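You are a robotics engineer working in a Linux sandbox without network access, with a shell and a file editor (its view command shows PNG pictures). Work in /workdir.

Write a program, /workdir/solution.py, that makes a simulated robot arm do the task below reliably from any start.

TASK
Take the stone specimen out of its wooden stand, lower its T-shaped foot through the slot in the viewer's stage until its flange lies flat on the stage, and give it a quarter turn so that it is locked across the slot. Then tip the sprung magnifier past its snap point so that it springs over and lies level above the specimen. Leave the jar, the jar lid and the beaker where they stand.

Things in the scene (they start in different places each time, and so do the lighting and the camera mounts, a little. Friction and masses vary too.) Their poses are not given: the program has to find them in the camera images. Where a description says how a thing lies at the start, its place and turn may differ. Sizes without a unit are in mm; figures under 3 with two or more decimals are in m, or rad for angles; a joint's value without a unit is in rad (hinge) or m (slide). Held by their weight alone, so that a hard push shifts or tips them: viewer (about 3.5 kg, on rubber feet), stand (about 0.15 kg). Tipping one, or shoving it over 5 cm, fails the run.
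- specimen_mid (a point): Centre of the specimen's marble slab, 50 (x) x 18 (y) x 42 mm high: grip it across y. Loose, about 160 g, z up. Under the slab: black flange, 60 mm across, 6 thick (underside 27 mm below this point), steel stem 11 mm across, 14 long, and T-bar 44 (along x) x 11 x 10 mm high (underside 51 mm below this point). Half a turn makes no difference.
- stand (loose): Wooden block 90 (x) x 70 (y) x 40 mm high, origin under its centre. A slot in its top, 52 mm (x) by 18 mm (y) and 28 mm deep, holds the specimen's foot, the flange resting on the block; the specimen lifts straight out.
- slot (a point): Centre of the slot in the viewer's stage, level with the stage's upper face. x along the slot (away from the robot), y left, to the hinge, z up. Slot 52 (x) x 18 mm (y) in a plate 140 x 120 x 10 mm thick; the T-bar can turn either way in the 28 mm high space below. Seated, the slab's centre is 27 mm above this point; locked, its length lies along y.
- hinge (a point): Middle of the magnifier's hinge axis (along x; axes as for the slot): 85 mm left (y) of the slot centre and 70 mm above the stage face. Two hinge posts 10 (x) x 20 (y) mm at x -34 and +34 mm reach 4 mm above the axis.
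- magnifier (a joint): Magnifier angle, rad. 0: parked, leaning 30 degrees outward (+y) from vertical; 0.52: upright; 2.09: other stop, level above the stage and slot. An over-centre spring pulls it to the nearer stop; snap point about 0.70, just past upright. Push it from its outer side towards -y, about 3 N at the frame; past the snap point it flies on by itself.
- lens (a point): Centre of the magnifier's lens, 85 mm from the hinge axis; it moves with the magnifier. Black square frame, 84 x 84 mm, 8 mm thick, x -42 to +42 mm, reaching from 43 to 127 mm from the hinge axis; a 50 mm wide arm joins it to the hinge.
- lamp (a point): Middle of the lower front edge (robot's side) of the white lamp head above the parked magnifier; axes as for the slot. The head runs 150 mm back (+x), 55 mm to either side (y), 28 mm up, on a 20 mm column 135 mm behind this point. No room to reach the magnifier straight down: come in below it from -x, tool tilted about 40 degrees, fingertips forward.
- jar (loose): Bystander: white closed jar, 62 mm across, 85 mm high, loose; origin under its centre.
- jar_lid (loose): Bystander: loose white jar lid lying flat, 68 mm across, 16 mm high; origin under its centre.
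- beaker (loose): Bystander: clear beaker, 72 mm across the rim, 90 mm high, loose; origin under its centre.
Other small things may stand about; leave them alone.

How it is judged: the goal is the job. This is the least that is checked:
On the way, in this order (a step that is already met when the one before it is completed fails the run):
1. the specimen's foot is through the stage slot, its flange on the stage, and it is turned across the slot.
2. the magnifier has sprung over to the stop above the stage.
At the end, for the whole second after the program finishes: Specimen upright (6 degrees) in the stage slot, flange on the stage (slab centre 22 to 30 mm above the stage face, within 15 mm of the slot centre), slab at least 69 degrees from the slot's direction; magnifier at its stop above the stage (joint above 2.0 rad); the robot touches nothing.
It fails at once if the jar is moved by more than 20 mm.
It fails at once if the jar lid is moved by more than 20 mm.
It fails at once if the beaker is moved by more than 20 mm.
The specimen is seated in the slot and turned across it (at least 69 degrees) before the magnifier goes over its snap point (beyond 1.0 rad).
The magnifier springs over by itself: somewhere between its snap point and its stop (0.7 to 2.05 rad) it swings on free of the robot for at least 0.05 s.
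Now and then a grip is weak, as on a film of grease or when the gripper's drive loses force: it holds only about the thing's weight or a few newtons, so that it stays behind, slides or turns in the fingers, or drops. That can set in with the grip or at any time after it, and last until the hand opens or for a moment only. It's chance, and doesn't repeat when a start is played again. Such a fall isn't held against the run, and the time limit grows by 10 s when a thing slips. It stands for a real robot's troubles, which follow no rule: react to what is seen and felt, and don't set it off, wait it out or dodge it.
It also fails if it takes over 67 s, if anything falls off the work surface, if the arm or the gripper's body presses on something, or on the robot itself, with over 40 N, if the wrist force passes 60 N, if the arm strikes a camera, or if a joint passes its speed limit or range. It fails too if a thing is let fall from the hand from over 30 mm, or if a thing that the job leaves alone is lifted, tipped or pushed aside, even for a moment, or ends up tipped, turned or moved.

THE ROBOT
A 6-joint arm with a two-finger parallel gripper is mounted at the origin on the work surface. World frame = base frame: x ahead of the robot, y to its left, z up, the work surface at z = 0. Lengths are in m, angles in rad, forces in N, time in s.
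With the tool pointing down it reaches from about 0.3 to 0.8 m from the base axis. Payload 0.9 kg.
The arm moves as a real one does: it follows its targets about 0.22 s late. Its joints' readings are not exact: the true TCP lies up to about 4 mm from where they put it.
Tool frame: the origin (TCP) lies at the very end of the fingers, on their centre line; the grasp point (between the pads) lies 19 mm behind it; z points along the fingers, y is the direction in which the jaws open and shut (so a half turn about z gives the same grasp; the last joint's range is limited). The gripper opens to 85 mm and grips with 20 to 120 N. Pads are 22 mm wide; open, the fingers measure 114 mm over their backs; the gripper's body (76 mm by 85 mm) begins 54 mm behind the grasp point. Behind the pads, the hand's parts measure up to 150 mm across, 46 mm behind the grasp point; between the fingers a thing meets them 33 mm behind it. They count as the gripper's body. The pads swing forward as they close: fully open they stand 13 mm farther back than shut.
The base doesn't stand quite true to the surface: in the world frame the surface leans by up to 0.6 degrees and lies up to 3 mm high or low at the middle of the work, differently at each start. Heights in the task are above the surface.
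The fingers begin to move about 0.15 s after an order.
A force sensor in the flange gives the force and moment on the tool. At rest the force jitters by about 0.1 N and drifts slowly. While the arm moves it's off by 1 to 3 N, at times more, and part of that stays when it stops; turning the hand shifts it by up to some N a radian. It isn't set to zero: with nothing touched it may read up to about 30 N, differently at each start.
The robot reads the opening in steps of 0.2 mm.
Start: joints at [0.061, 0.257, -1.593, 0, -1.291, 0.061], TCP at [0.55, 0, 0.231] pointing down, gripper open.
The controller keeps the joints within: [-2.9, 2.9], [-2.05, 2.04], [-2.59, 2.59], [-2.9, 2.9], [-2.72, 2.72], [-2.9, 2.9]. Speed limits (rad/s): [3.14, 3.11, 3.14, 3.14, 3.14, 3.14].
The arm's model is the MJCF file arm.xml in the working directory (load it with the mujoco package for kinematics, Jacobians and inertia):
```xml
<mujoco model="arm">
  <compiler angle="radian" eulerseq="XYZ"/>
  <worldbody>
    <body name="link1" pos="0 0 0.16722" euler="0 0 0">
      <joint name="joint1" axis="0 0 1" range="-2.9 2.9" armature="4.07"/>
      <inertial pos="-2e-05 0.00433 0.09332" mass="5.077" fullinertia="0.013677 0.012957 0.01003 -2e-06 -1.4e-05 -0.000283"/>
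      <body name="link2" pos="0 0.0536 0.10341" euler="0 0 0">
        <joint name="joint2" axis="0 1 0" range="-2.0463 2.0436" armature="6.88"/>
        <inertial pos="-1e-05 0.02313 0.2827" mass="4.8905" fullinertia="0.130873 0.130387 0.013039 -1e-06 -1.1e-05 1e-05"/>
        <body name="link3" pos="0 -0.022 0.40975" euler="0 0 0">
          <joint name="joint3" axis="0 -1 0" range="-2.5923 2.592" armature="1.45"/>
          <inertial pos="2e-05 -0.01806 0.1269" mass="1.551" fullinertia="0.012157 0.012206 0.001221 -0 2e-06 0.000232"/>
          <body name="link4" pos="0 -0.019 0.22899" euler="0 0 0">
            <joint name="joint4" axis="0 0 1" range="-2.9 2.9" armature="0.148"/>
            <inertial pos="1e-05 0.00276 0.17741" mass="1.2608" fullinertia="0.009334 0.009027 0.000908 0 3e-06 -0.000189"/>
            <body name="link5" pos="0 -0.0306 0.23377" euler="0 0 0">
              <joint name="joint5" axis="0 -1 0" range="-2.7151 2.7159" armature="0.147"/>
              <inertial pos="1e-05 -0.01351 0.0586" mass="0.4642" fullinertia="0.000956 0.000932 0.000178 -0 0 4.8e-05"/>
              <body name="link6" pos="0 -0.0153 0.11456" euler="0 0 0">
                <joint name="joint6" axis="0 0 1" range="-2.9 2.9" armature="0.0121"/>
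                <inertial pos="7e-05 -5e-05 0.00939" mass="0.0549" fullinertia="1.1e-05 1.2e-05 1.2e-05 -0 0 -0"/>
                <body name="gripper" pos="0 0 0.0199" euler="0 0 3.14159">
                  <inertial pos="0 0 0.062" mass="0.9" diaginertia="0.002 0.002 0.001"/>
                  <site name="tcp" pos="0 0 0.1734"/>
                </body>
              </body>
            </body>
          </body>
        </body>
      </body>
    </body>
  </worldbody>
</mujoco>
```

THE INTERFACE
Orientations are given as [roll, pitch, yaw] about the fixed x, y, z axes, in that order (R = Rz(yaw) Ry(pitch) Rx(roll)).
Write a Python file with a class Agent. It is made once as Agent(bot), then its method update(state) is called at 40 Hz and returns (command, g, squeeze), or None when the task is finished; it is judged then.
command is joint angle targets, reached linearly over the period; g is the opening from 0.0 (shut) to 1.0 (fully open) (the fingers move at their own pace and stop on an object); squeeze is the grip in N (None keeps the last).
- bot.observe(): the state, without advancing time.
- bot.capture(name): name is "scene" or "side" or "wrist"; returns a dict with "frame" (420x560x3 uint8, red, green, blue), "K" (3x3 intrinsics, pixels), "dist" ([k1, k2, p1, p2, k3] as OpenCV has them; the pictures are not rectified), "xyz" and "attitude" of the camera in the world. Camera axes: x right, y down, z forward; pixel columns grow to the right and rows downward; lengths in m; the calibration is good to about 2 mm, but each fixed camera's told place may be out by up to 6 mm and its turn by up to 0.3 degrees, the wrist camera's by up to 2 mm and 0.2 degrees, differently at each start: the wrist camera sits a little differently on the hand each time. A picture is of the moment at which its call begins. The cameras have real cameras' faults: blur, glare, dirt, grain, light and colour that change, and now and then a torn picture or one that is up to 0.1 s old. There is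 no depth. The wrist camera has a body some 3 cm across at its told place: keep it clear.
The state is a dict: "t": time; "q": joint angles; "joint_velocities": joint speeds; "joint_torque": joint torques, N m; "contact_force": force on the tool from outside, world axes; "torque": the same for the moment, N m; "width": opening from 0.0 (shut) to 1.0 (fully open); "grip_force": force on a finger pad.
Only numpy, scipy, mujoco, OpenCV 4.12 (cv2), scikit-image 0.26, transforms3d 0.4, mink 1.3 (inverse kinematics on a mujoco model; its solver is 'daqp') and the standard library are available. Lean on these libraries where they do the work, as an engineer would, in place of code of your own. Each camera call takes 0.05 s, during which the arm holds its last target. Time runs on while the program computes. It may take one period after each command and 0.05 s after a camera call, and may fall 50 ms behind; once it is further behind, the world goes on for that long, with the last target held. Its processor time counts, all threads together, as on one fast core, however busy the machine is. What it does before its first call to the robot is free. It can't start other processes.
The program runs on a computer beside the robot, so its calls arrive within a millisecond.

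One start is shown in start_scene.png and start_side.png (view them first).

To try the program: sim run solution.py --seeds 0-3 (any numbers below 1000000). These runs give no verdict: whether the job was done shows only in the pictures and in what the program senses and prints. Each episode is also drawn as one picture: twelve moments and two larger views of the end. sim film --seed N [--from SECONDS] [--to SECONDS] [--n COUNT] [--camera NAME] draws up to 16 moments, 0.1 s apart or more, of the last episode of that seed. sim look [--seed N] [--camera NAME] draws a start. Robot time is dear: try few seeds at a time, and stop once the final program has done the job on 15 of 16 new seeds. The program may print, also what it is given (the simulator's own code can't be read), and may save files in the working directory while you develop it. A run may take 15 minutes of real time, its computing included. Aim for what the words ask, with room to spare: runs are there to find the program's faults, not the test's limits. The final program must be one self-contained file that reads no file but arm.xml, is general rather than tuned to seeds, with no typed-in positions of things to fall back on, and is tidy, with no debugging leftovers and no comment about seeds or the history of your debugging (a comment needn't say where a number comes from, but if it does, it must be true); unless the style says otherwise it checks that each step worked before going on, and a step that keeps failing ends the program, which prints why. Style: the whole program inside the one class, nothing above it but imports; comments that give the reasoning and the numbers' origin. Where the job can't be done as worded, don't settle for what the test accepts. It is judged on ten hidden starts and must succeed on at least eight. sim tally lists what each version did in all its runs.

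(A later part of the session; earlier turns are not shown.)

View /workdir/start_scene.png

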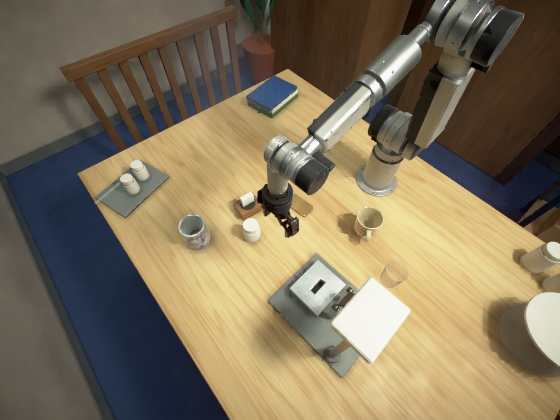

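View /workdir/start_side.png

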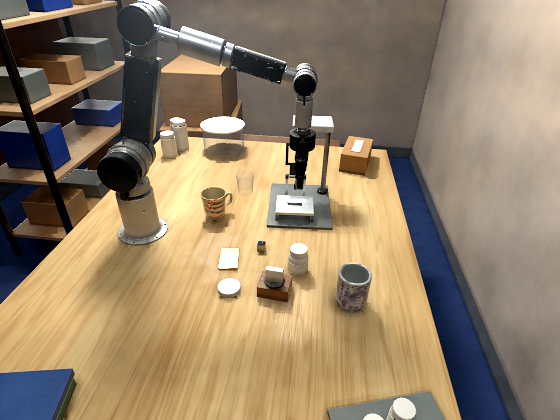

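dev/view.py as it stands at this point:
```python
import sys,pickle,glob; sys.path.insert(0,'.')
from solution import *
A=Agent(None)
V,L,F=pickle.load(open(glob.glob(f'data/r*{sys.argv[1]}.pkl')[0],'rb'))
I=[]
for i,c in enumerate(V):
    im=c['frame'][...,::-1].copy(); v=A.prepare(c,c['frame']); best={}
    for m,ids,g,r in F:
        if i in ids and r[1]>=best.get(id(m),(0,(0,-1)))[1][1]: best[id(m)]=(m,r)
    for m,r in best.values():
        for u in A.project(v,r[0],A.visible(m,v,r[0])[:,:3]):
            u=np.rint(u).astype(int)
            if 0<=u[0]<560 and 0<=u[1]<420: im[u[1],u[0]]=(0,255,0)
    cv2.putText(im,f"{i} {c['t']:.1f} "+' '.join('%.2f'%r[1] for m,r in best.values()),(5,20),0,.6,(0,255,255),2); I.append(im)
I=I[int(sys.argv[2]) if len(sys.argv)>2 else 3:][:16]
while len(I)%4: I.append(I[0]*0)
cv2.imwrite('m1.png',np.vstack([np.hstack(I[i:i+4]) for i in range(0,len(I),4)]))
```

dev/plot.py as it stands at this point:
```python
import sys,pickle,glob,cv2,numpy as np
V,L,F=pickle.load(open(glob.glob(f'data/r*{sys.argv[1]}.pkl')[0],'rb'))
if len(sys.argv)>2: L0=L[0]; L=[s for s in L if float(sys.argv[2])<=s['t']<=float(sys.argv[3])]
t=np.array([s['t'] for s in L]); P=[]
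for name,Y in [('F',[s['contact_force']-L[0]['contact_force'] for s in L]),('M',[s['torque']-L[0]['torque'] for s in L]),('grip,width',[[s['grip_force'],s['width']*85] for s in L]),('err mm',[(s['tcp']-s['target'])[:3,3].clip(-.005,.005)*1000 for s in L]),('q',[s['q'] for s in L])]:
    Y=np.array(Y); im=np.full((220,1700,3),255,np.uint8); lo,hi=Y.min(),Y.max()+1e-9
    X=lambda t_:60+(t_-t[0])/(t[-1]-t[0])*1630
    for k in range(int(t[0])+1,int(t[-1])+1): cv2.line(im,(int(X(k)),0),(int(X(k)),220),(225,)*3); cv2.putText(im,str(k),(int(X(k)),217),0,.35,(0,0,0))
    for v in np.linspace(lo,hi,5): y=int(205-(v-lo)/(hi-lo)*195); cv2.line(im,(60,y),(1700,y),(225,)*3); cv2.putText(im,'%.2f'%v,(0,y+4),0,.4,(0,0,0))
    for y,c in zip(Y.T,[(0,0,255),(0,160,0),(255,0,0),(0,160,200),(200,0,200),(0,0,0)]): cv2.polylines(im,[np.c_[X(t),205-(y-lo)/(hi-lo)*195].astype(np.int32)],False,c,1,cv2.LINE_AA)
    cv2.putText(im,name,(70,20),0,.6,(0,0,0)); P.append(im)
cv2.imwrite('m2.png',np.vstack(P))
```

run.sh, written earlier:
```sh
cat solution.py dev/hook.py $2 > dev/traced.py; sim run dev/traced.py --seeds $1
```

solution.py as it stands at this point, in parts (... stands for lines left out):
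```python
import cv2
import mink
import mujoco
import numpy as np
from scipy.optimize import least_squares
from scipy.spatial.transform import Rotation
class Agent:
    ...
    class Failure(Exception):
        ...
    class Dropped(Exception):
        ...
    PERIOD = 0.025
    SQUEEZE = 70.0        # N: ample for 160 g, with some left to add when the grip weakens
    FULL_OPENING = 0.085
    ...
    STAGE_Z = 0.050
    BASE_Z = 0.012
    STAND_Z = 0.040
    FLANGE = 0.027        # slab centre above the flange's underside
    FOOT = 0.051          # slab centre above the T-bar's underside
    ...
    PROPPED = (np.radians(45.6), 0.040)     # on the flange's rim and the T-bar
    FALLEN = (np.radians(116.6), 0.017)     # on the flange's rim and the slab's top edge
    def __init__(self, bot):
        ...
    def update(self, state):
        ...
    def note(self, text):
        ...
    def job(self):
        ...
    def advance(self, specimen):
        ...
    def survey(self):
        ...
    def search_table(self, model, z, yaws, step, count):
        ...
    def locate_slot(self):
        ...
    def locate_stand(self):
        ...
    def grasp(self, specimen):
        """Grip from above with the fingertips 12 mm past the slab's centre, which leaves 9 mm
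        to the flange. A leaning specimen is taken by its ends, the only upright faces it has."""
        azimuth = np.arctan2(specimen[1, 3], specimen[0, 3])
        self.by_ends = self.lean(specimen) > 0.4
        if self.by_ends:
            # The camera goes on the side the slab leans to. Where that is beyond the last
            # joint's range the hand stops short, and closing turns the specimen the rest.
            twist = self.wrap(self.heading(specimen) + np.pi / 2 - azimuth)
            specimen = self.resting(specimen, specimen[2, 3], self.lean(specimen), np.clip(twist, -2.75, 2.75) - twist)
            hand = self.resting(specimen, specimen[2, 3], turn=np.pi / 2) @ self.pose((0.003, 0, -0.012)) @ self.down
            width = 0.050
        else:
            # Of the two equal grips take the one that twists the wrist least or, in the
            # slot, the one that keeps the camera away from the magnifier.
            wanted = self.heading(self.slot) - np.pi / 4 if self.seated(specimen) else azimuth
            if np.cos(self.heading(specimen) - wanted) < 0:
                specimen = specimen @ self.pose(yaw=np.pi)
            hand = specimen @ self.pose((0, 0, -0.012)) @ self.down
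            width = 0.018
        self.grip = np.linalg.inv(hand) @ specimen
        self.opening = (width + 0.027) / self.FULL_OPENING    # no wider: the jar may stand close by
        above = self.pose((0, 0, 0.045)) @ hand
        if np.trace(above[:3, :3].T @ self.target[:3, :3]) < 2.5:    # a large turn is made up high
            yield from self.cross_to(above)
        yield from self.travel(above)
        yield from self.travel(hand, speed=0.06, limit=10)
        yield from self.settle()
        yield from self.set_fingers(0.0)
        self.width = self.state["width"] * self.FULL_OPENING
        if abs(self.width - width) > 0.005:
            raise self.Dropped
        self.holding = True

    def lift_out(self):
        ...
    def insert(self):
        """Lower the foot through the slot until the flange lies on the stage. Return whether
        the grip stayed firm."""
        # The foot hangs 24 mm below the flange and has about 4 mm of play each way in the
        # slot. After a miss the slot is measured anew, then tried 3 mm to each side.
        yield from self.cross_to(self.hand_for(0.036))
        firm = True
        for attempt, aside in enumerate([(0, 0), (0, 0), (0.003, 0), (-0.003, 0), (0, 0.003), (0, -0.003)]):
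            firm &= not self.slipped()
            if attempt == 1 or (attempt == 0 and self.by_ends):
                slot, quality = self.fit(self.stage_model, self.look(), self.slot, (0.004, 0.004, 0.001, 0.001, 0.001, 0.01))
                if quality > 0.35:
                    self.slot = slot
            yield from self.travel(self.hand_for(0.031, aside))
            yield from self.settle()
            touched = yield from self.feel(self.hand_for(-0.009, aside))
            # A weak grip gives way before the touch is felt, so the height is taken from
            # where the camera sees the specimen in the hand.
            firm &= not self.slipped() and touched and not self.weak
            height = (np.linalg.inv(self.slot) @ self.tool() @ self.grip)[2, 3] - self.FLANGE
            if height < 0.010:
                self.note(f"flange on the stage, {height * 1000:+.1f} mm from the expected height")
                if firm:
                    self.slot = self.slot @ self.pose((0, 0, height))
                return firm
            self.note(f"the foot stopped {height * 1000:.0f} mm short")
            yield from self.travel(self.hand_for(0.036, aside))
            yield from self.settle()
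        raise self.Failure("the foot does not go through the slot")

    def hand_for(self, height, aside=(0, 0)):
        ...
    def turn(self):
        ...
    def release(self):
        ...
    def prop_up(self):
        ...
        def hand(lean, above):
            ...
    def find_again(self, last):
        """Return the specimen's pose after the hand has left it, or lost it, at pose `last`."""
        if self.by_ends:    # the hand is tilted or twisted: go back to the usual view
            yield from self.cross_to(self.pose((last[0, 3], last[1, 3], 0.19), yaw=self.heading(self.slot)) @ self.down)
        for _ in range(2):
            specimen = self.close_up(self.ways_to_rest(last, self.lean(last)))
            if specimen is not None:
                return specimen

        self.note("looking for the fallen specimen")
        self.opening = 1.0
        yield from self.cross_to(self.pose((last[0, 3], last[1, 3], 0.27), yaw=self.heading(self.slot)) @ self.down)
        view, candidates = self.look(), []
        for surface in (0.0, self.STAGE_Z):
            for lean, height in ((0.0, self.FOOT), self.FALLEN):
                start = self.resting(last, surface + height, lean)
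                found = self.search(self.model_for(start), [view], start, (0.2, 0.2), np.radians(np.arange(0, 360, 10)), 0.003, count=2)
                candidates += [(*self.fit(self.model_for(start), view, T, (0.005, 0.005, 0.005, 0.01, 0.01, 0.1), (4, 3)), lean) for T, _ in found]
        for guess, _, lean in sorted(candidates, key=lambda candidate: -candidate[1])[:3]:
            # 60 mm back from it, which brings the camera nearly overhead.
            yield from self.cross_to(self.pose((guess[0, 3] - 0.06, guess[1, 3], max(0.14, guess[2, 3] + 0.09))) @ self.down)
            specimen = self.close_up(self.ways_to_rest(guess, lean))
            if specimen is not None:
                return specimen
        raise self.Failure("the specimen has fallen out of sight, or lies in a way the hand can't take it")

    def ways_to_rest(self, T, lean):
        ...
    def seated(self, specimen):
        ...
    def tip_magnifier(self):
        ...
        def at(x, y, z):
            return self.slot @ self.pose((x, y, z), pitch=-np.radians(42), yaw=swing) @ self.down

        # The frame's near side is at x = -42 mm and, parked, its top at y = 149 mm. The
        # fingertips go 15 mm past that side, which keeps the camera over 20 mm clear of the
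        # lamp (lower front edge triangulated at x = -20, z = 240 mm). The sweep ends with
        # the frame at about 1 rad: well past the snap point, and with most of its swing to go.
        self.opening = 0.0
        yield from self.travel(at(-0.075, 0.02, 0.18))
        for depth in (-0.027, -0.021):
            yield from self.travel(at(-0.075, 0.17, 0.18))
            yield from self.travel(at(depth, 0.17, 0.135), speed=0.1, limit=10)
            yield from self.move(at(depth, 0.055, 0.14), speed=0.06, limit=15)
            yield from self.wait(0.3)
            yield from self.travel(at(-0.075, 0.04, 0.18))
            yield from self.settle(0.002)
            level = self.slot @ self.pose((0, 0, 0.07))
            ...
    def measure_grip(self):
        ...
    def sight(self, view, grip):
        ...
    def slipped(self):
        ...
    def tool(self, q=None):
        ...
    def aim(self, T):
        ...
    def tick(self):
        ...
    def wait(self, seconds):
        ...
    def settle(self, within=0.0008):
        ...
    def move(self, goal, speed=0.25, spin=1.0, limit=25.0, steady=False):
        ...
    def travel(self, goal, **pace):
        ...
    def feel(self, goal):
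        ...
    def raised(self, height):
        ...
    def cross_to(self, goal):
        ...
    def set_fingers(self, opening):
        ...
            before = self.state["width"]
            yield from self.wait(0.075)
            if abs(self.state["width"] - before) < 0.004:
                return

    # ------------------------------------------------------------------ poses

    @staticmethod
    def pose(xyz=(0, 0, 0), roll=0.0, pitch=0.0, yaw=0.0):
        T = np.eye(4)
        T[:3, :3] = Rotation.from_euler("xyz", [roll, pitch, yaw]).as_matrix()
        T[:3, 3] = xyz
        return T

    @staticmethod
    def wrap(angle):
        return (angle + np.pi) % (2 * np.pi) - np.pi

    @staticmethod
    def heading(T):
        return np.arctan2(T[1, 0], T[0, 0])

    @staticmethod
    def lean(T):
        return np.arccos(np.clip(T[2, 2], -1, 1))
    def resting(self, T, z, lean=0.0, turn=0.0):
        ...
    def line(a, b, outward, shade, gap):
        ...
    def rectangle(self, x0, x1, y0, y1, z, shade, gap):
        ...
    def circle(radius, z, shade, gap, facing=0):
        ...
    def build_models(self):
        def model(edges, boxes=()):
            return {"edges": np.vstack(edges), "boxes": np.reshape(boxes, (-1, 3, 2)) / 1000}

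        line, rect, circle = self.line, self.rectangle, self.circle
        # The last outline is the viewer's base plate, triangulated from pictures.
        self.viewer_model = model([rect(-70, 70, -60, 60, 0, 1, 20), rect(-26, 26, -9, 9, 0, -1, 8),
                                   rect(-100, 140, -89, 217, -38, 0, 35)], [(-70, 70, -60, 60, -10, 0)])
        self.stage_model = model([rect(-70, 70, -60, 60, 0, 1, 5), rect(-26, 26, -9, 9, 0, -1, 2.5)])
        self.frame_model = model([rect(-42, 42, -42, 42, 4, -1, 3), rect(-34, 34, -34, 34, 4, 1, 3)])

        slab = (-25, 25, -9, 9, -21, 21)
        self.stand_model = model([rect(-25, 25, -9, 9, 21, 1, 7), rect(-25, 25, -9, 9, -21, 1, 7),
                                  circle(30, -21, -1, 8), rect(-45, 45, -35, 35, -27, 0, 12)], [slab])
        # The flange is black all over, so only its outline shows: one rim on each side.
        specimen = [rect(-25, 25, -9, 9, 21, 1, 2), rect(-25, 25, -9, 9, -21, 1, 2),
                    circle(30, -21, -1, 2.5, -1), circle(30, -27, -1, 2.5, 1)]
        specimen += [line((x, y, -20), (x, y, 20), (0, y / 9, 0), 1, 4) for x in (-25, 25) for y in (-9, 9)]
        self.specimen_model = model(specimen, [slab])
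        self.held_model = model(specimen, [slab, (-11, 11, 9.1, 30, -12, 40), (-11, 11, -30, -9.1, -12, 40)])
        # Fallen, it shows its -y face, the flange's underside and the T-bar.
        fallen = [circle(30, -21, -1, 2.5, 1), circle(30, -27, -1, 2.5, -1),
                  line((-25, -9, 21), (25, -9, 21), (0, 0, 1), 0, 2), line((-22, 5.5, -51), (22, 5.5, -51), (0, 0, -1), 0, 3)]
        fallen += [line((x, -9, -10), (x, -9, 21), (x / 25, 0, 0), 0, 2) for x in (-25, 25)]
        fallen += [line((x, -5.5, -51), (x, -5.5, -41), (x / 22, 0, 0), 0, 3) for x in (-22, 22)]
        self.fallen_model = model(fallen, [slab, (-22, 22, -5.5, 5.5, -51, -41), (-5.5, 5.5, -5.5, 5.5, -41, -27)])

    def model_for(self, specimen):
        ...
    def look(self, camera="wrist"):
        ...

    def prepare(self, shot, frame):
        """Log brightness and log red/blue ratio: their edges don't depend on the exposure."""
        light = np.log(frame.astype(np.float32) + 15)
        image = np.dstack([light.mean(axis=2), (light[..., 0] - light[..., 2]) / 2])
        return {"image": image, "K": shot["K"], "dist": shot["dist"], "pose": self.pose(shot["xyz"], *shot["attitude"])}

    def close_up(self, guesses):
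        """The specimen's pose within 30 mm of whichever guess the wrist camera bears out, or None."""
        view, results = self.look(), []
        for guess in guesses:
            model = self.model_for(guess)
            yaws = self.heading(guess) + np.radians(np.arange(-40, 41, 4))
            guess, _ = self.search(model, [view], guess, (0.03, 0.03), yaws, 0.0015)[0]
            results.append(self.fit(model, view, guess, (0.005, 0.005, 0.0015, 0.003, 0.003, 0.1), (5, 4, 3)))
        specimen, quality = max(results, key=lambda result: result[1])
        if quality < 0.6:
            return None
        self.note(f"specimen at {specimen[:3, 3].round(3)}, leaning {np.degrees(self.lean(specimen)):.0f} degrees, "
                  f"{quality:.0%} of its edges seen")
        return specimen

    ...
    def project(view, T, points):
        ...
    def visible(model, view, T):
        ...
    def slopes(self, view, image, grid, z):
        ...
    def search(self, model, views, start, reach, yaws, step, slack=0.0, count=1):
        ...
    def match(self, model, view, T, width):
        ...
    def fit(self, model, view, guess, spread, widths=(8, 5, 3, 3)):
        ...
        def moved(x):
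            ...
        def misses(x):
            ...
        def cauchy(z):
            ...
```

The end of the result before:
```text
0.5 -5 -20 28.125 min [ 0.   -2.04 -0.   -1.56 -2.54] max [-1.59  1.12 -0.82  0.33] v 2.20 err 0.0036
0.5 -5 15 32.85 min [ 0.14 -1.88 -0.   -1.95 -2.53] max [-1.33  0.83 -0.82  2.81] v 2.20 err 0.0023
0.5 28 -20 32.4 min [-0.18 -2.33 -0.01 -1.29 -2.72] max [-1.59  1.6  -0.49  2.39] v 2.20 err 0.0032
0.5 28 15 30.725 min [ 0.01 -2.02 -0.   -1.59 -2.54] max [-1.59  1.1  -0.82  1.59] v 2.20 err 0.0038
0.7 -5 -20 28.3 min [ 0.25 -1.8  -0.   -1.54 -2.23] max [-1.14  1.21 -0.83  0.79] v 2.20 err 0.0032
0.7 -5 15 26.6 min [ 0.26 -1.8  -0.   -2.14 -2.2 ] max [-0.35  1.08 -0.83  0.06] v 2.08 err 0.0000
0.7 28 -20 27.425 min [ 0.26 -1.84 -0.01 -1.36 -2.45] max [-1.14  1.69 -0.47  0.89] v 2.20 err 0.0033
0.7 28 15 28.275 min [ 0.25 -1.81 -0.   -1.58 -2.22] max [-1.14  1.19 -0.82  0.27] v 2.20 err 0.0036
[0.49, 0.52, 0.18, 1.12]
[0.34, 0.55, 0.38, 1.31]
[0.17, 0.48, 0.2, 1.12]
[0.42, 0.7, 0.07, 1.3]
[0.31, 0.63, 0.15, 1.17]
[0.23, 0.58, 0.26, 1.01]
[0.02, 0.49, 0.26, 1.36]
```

```bash
cd /workdir; python - <<'E'
s=open('solution.py').read()
i=s.index("            level = self.slot @ self.pose((0, 0, 0.07))"); j=s.index("                return\n",i)
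s=s[:i]+'''            # In trial pictures the frame scored over 1.0 and the bare stage at most 0.7.
            level = self.slot @ self.pose((0, 0, 0.07))
            _, score = self.search(self.frame_model, [self.look()], level, (0.008, 0.008), [self.heading(level)], 0.0015)[0]
            if score > 0.8:
                self.note(f"the magnifier lies level above the specimen (score {score:.2f})")
'''+s[j:]
open('solution.py','w').write(s)
E
cat > dev/inject.py <<'E'
_B2=Agent
class Agent(_B2):
    t0=None; frac=0.35
    def update(s,st):
        r=super().update(st)
        if r is None: return r
        if s.t0 is None and s.holding:
            y=s.tool()[1,3]
            if (y-s.stand[1,3])/(s.slot[1,3]-s.stand[1,3])>s.frac: s.t0=st['t']; print('INJECT drop',st['t'],s.tool()[:3,3])
        if s.t0 is not None and st['t']<s.t0+0.2: return r[0],0.3,r[2]
        return r
E
sh dev/run.sh 2-3 dev/inject.py
```

```text
seed 2: ran (43.24 s, 1.07 s of it while the program computed)
  peaks (forces smoothed over 0.04 s; joint_speed as a share of its limit): {'wrist_N': 14.69, 'joint_speed': 0.62}
  printed:
      3.8 s  slot at [0.477 0.185 0.05 ], 94% of its edges seen
      6.2 s  specimen at [ 0.432 -0.094  0.065], leaning 0 degrees, 97% of its edges seen
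    INJECT drop 10.725 [0.45075144 0.00589685 0.18271549]
     10.9 s  the grip has weakened; squeezing harder
     11.2 s  the specimen is not in the fingers
     12.8 s  looking for the fallen specimen
     16.2 s  specimen at [ 0.426 -0.018  0.013], leaning 117 degrees, 97% of its edges seen
     34.3 s  looking for the fallen specimen
     41.8 s  giving up: the specimen has fallen out of sight, or lies in a way the hand can't take it
    log 18250_596
seed 3: ran (62.76 s, 0.66 s of it while the program computed)
  peaks (forces smoothed over 0.04 s; joint_speed as a share of its limit): {'wrist_N': 12.55, 'joint_speed': 0.62}
  printed:
      3.9 s  slot at [0.615 0.14  0.049], 86% of its edges seen
      6.8 s  specimen at [ 0.611 -0.266  0.065], leaning 0 degrees, 97% of its edges seen
    INJECT drop 11.4583 [ 0.61385418 -0.11517127  0.18107616]
     11.6 s  the grip has weakened; squeezing harder
     11.9 s  the specimen is not in the fingers
     13.5 s  looking for the fallen specimen
     16.8 s  specimen at [ 0.599 -0.056  0.013], leaning 117 degrees, 86% of its edges seen
     24.5 s  the grip has weakened; squeezing harder
     34.9 s  specimen at [0.618 0.123 0.085], leaning 46 degrees, 92% of its edges seen
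     45.0 s  the foot stopped 22 mm short
     48.4 s  the foot stopped 23 mm short
     51.5 s  the foot stopped 23 mm short
     54.4 s  the foot stopped 23 mm short
     57.4 s  the foot stopped 23 mm short
     60.5 s  the foot stopped 23 mm short
     61.5 s  giving up: the foot does not go through the slot
    log 18250_365
seed 2 drawn, picture: /workdir/pics/film_18_2.png
seed 3 drawn, picture: /workdir/pics/film_18_3.png
2 run
```

```bash
cd /workdir; python dev/view.py 596 7; cp m1.png m3.png; python dev/view.py 365 7; python dev/plot.py 365 16 50
```

View /workdir/m3.png

View /workdir/m1.png

View /workdir/m2.png

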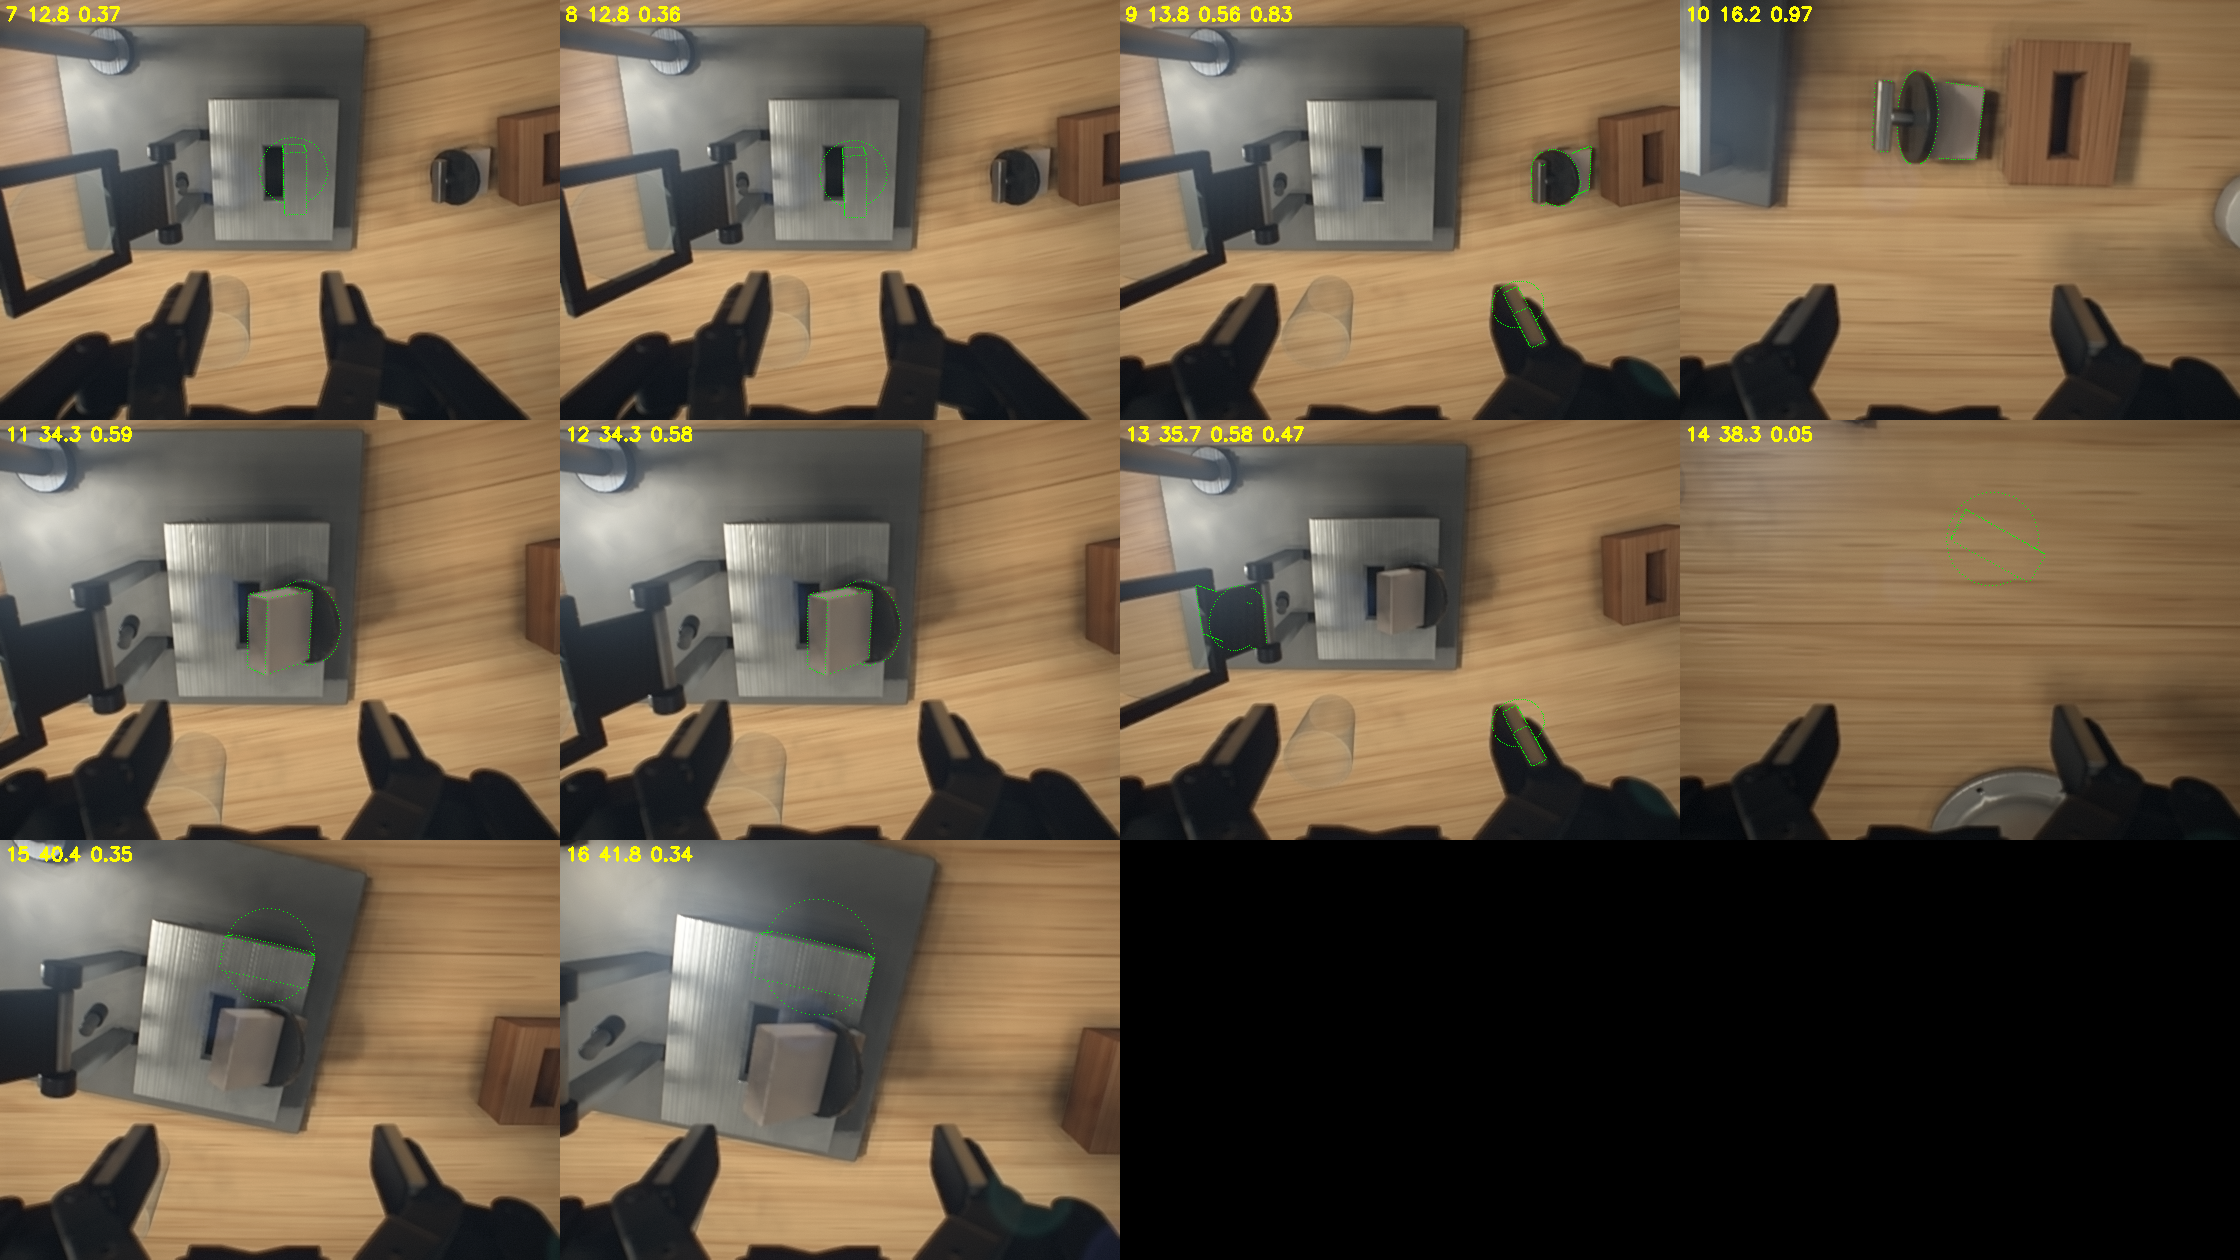

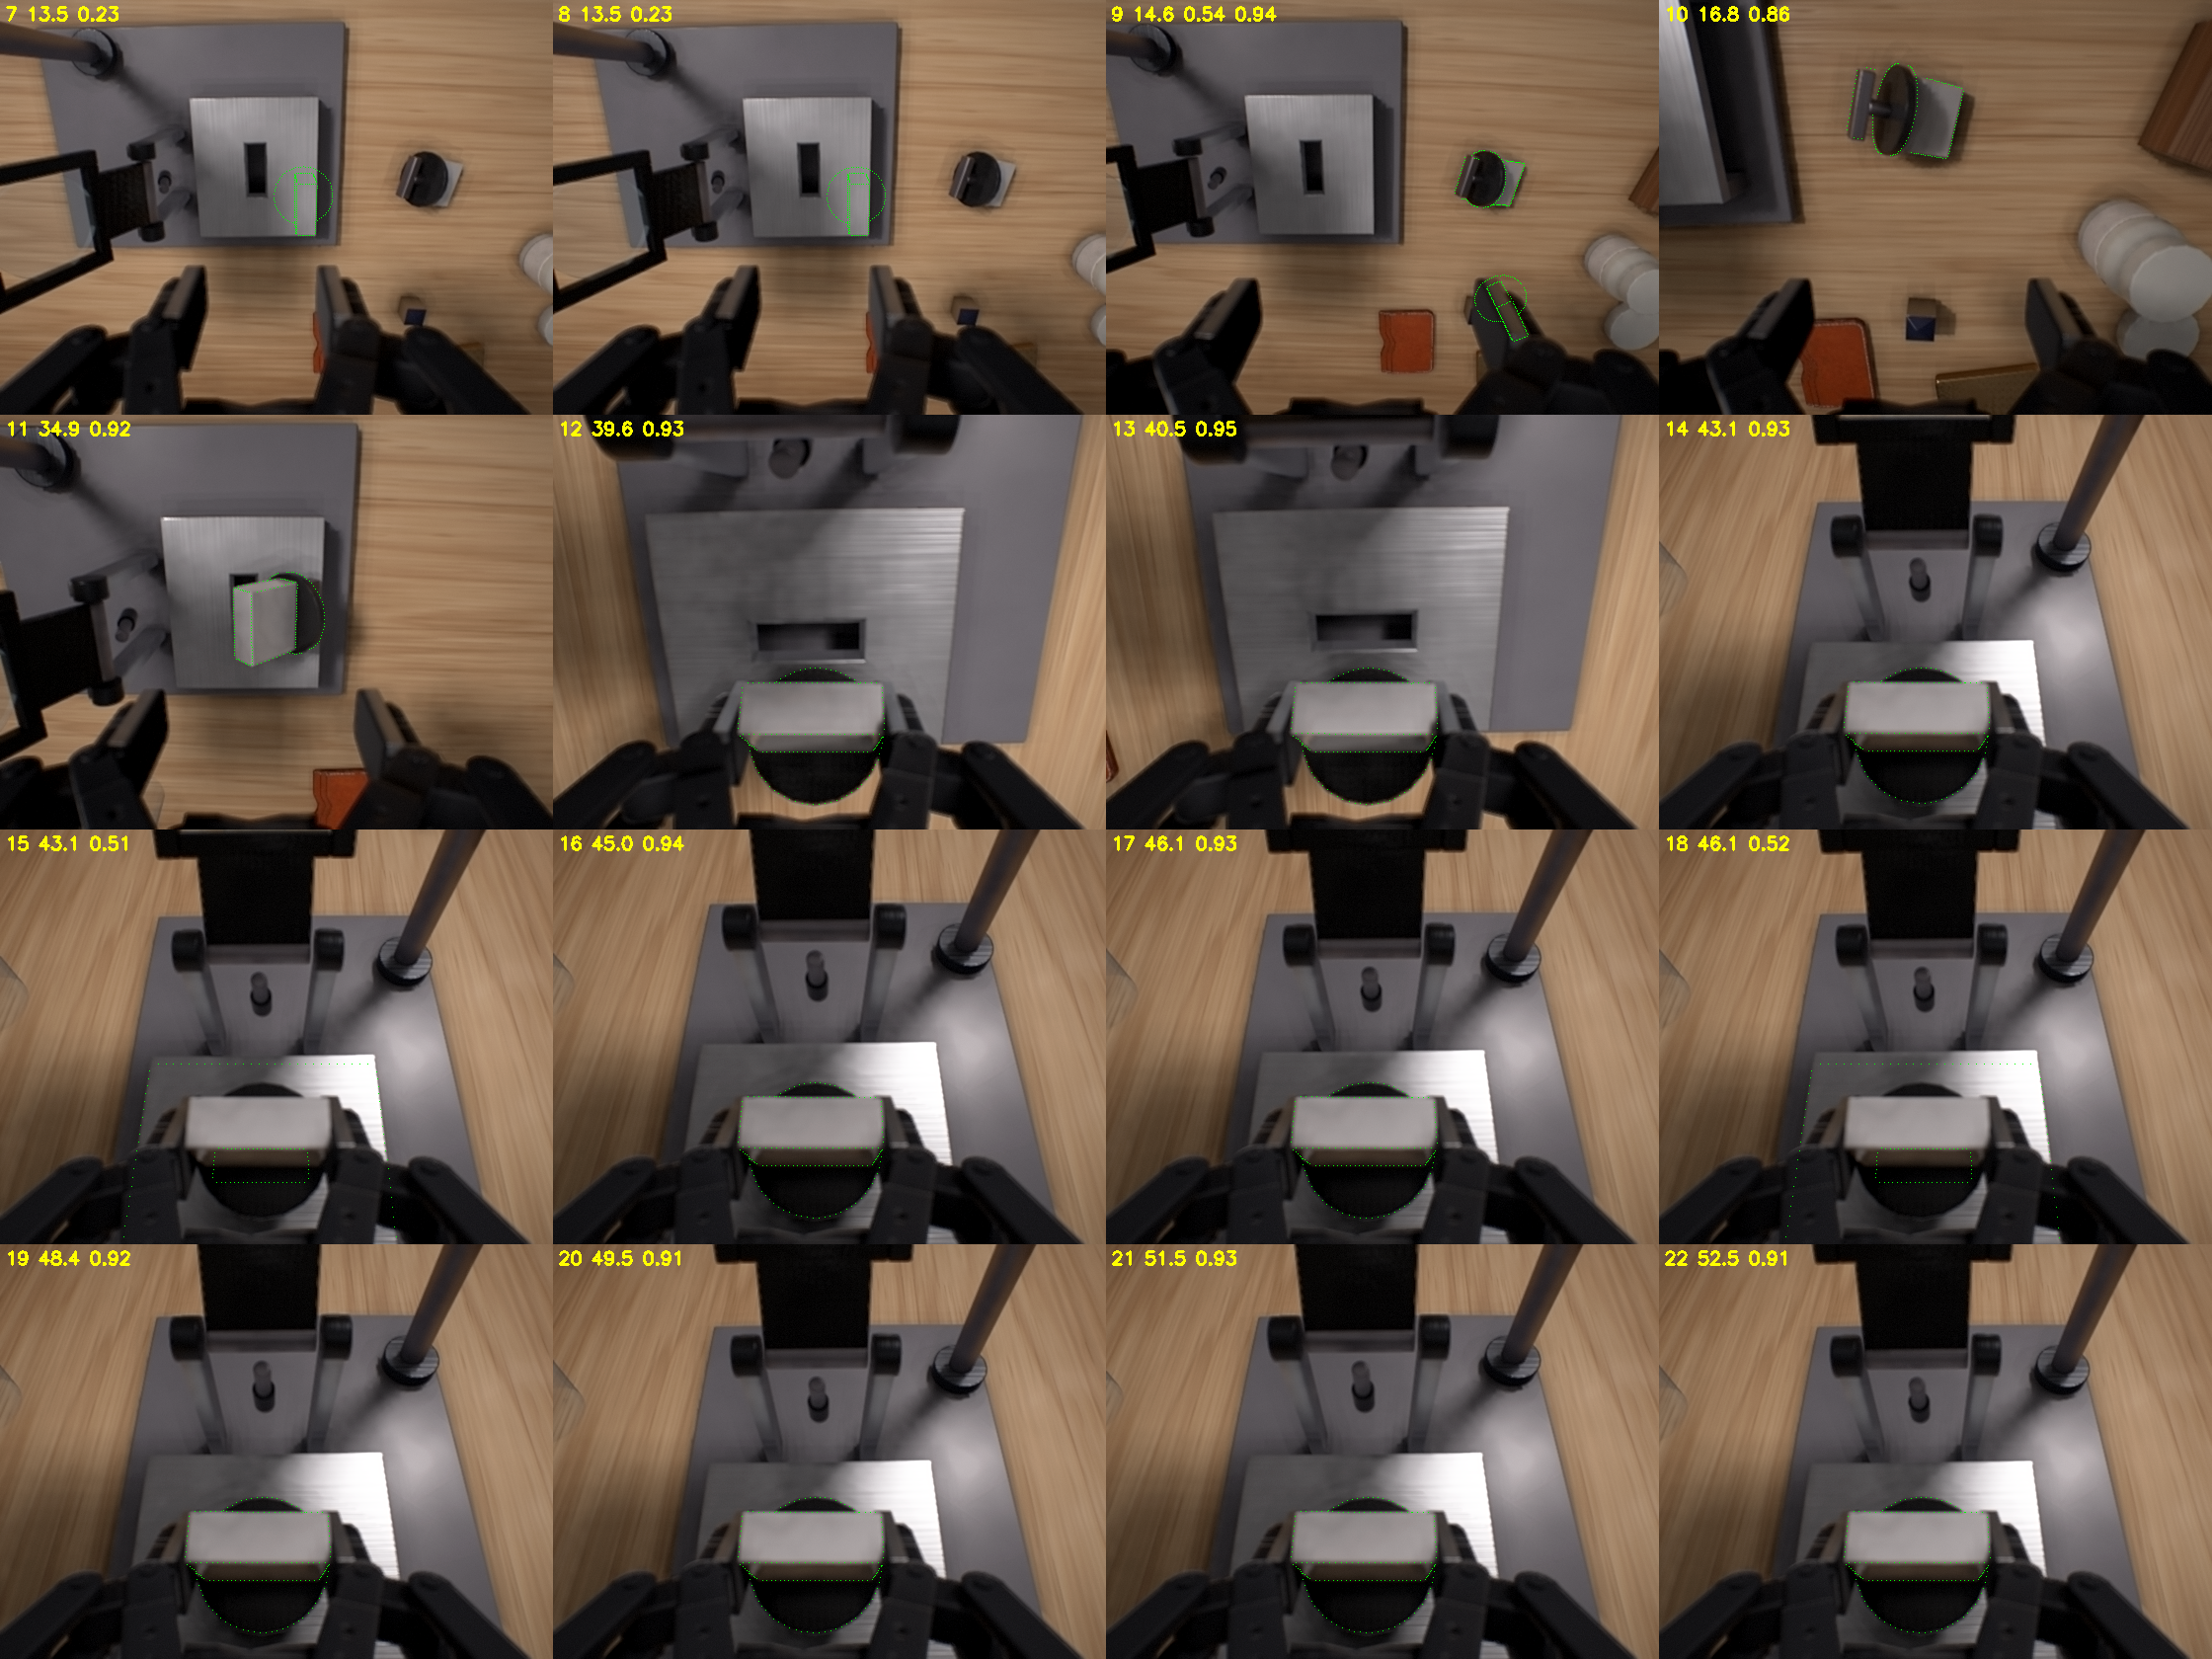

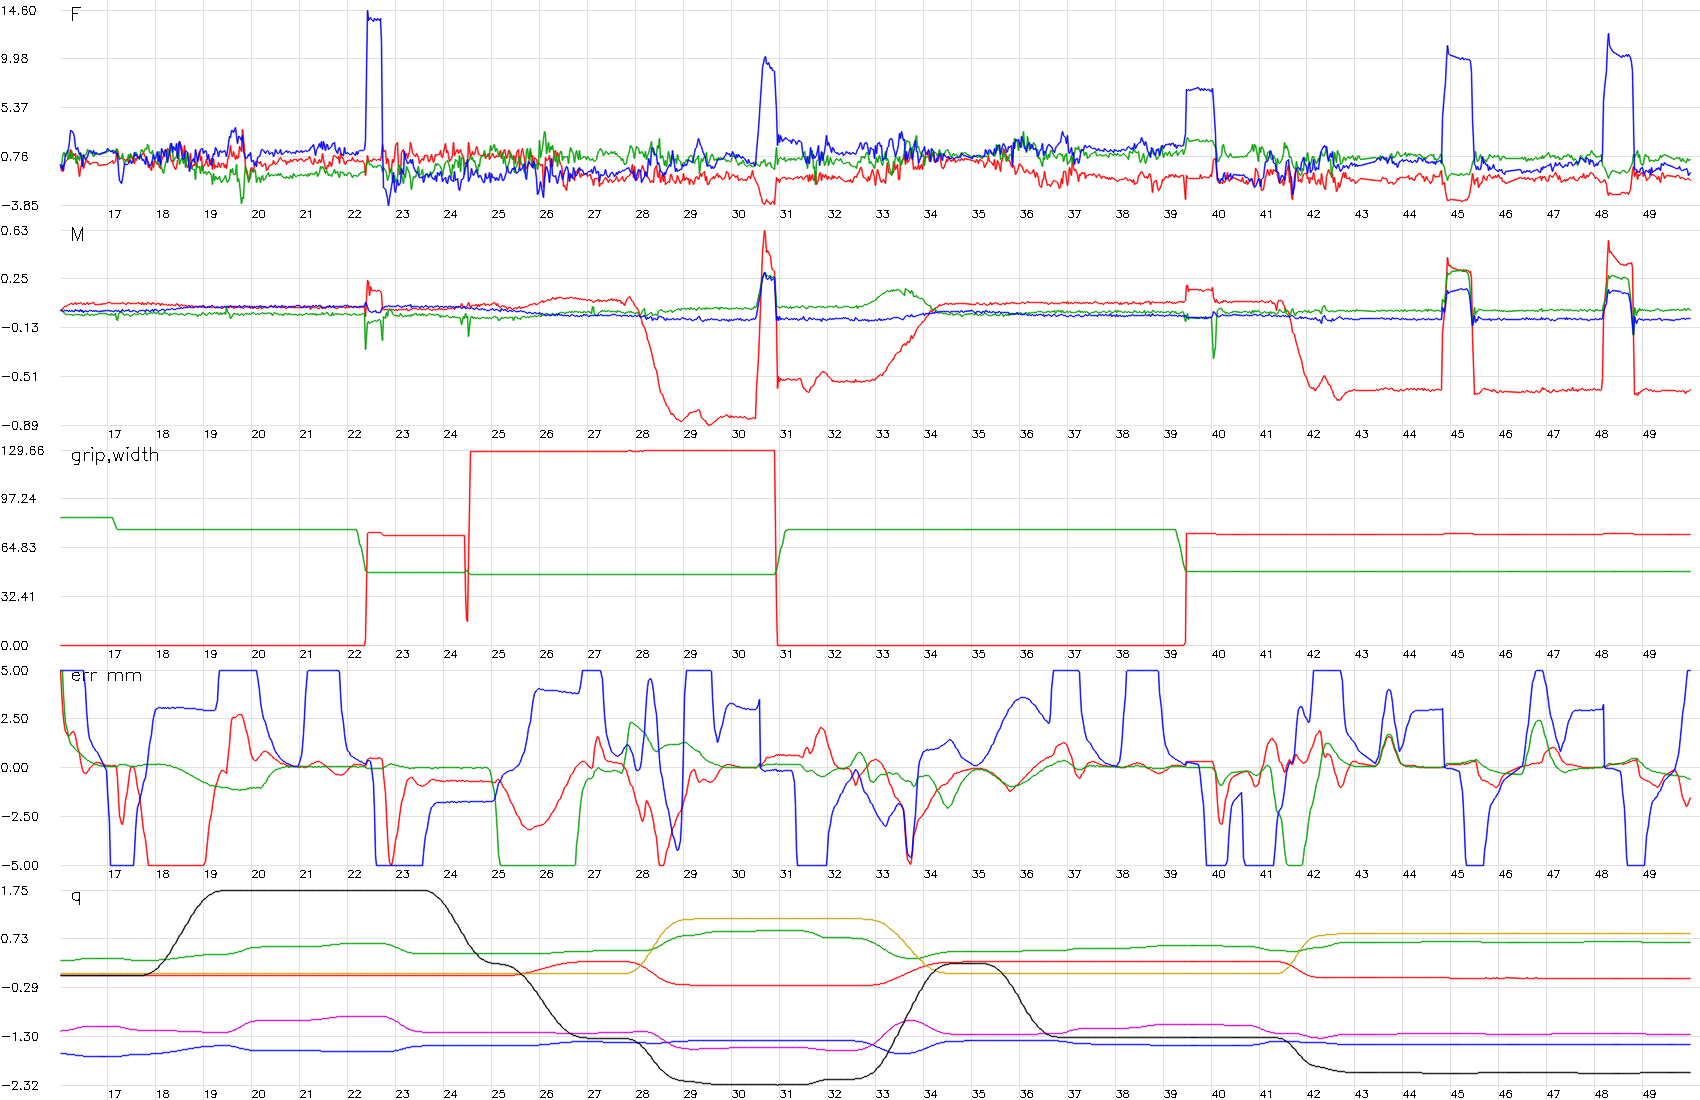

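```bash
cd /workdir; python - <<'E'
s=open('solution.py').read()
def rep(a,b):
    global s
    assert s.count(a)==1,a
    s=s.replace(a,b)
rep('''self.fit(self.stage_model, self.look(), self.slot, (0.004, 0.004, 0.001, 0.001, 0.001, 0.01))
                if quality > 0.35:''','''self.fit(self.rim_model, self.past_hand(self.look()), self.slot,
                                         (0.005, 0.005, 0.001, 0.001, 0.001, 0.01), (14, 8, 4, 3))
                if quality > 0.5:''')
rep("After a miss the slot is measured anew, then tried 3 mm to each side.","After a miss, or with the hand slanting, the slot is measured anew by the\n        # stage's rim, since the flange hides it. Further tries go 3 mm to each side.")
rep('''        self.frame_model =''','''        self.rim_model = model([rect(-70, 70, -60, 60, 0, 1, 2)])
        self.frame_model =''')
rep('''    def close_up(self''','''    @staticmethod
    def past_hand(view):
        """The wrist view without its lowest third, where the fingers are."""
        return dict(view, image=view["image"][:280])

    def close_up(self''')
rep("view, candidates = self.look(), []","view, candidates = self.past_hand(self.look()), []")
rep("        if quality < 0.6:\n            return None","        if quality < 0.5:\n            return None")
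rep('''        if self.by_ends:    # the hand is tilted or twisted: go back to the usual view
            yield from self.cross_to(self.pose((last[0, 3], last[1, 3], 0.19), yaw=self.heading(self.slot)) @ self.down)
''','''        if self.by_ends:    # the hand is tilted: point it down, turned as for the next grip
            yaw = self.heading(self.slot) + np.pi / 2 * (self.lean(last) > 0.4)
            yield from self.cross_to(self.pose((last[0, 3], last[1, 3], 0.18), yaw=yaw) @ self.down)
''')
rep('''to the flange. A leaning specimen is taken by its ends, the only upright faces it has."""''','''to the flange. A leaning specimen is taken by its ends, the only upright faces it has,
        and less deeply, as the table may be just 17 mm below."""''')
rep("self.pose((0.003, 0, -0.012))","self.pose((0.003, 0, -0.009))")
rep('''        yield from self.travel(hand, speed=0.06, limit=10)
        yield from self.settle()
''','''        if not (yield from self.move(hand, speed=0.06, limit=10)):
            self.note("the fingers touched something on the way down")
            yield from self.travel(self.raised(0.002))
            self.grip = np.linalg.inv(self.target) @ specimen
            if self.target[2, 3] > hand[2, 3] + 0.008:
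                raise self.Dropped
        yield from self.settle()
''')
open('solution.py','w').write(s)
E
cat > dev/t5.py <<'E'
import sys,pickle,glob,time; sys.path.insert(0,'.')
from solution import *
A=Agent(None); A.state={'t':0}
for f,ii in [('365',(14,15,18)),('707',(7,)),('353',(10,)),('_47',(7,)),('844',(7,)),('911',(7,)),('437',(7,)),('532',(7,))]:
    V,L,F=pickle.load(open(glob.glob(f'data/r*{f}.pkl')[0],'rb')); slot=F[1][3][0]
    for i in ii:
        T,q=A.fit(A.rim_model,A.past_hand(A.prepare(V[i],V[i]['frame'])),slot,(0.005, 0.005, 0.001, 0.001, 0.001, 0.01), (14, 8, 4, 3)); print(f,i,((np.linalg.inv(slot)@T)[:3,3]*1000).round(1),round(q,2))
    if f=='365': print([((np.linalg.inv(slot)@x[3][0])[:3,3]*1000).round(1) for x in F if x[1][0] in (15,18)])
E
python dev/t5.py; sh dev/run.sh 2-3 dev/inject.py
```

```text
365 14 [-1.7  3.4 -0.1] 0.83
365 15 [-1.8  3.4 -0.1] 0.81
365 18 [-1.9  3.5 -0.2] 0.99
[array([-2.2, -2.2, -0.4]), array([-2.5, -5.1, -0.6])]
707 7 [ 0.2  0.1 -0.4] 1.0
353 10 [-0.   0.2 -0.9] 1.0
_47 7 [-0.3  0.4 -1.8] 1.0
844 7 [-0.2  0.8 -0.5] 0.93
911 7 [-0.5  0.6 -0.1] 1.0
437 7 [-0.5  0.5 -1.4] 0.97
532 7 [ 0.2  0.5 -0.5] 1.0
seed 2: ran (60.86 s, 0.71 s of it while the program computed)
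  peaks (forces smoothed over 0.04 s; joint_speed as a share of its limit): {'wrist_N': 17.04, 'joint_speed': 0.62}
  printed:
      3.8 s  slot at [0.477 0.185 0.05 ], 95% of its edges seen
      6.2 s  specimen at [ 0.432 -0.094  0.065], leaning 0 degrees, 96% of its edges seen
    INJECT drop 10.7083 [0.45071723 0.00614118 0.18270485]
     10.9 s  the grip has weakened; squeezing harder
     11.2 s  the specimen is not in the fingers
     12.8 s  looking for the fallen specimen
     16.2 s  specimen at [ 0.436 -0.014  0.013], leaning 117 degrees, 98% of its edges seen
     32.2 s  specimen at [0.475 0.16  0.088], leaning 46 degrees, 69% of its edges seen
     41.9 s  flange on the stage, -1.1 mm from the expected height
     46.3 s  specimen at [0.476 0.186 0.074], leaning 0 degrees, 95% of its edges seen
     52.8 s  specimen at [0.475 0.184 0.074], leaning 0 degrees, 90% of its edges seen
     52.8 s  the specimen is locked across the slot
     59.4 s  the magnifier lies level above the specimen (score 1.23)
    log 18369_679
seed 3: ran (62.42 s, 0.67 s of it while the program computed)
  peaks (forces smoothed over 0.04 s; joint_speed as a share of its limit): {'wrist_N': 12.96, 'joint_speed': 0.61}
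  printed:
      3.9 s  slot at [0.615 0.14  0.049], 86% of its edges seen
      6.8 s  specimen at [ 0.611 -0.266  0.065], leaning 0 degrees, 98% of its edges seen
    INJECT drop 11.4583 [ 0.61386267 -0.11515079  0.1810755 ]
     11.6 s  the grip has weakened; squeezing harder
     11.9 s  the specimen is not in the fingers
     13.5 s  looking for the fallen specimen
     16.8 s  specimen at [ 0.63  -0.061  0.014], leaning 117 degrees, 97% of its edges seen
     33.8 s  specimen at [0.618 0.119 0.087], leaning 46 degrees, 97% of its edges seen
     43.5 s  flange on the stage, -1.5 mm from the expected height
     47.9 s  specimen at [0.615 0.141 0.074], leaning 0 degrees, 94% of its edges seen
     54.4 s  specimen at [0.614 0.14  0.074], leaning 0 degrees, 89% of its edges seen
     54.4 s  the specimen is locked across the slot
     61.0 s  the magnifier lies level above the specimen (score 1.39)
    log 18369_311
seed 2 drawn, picture: /workdir/pics/film_20_2.png
seed 3 drawn, picture: /workdir/pics/film_20_3.png
2 run
```

View /workdir/pics/film_20_2.png

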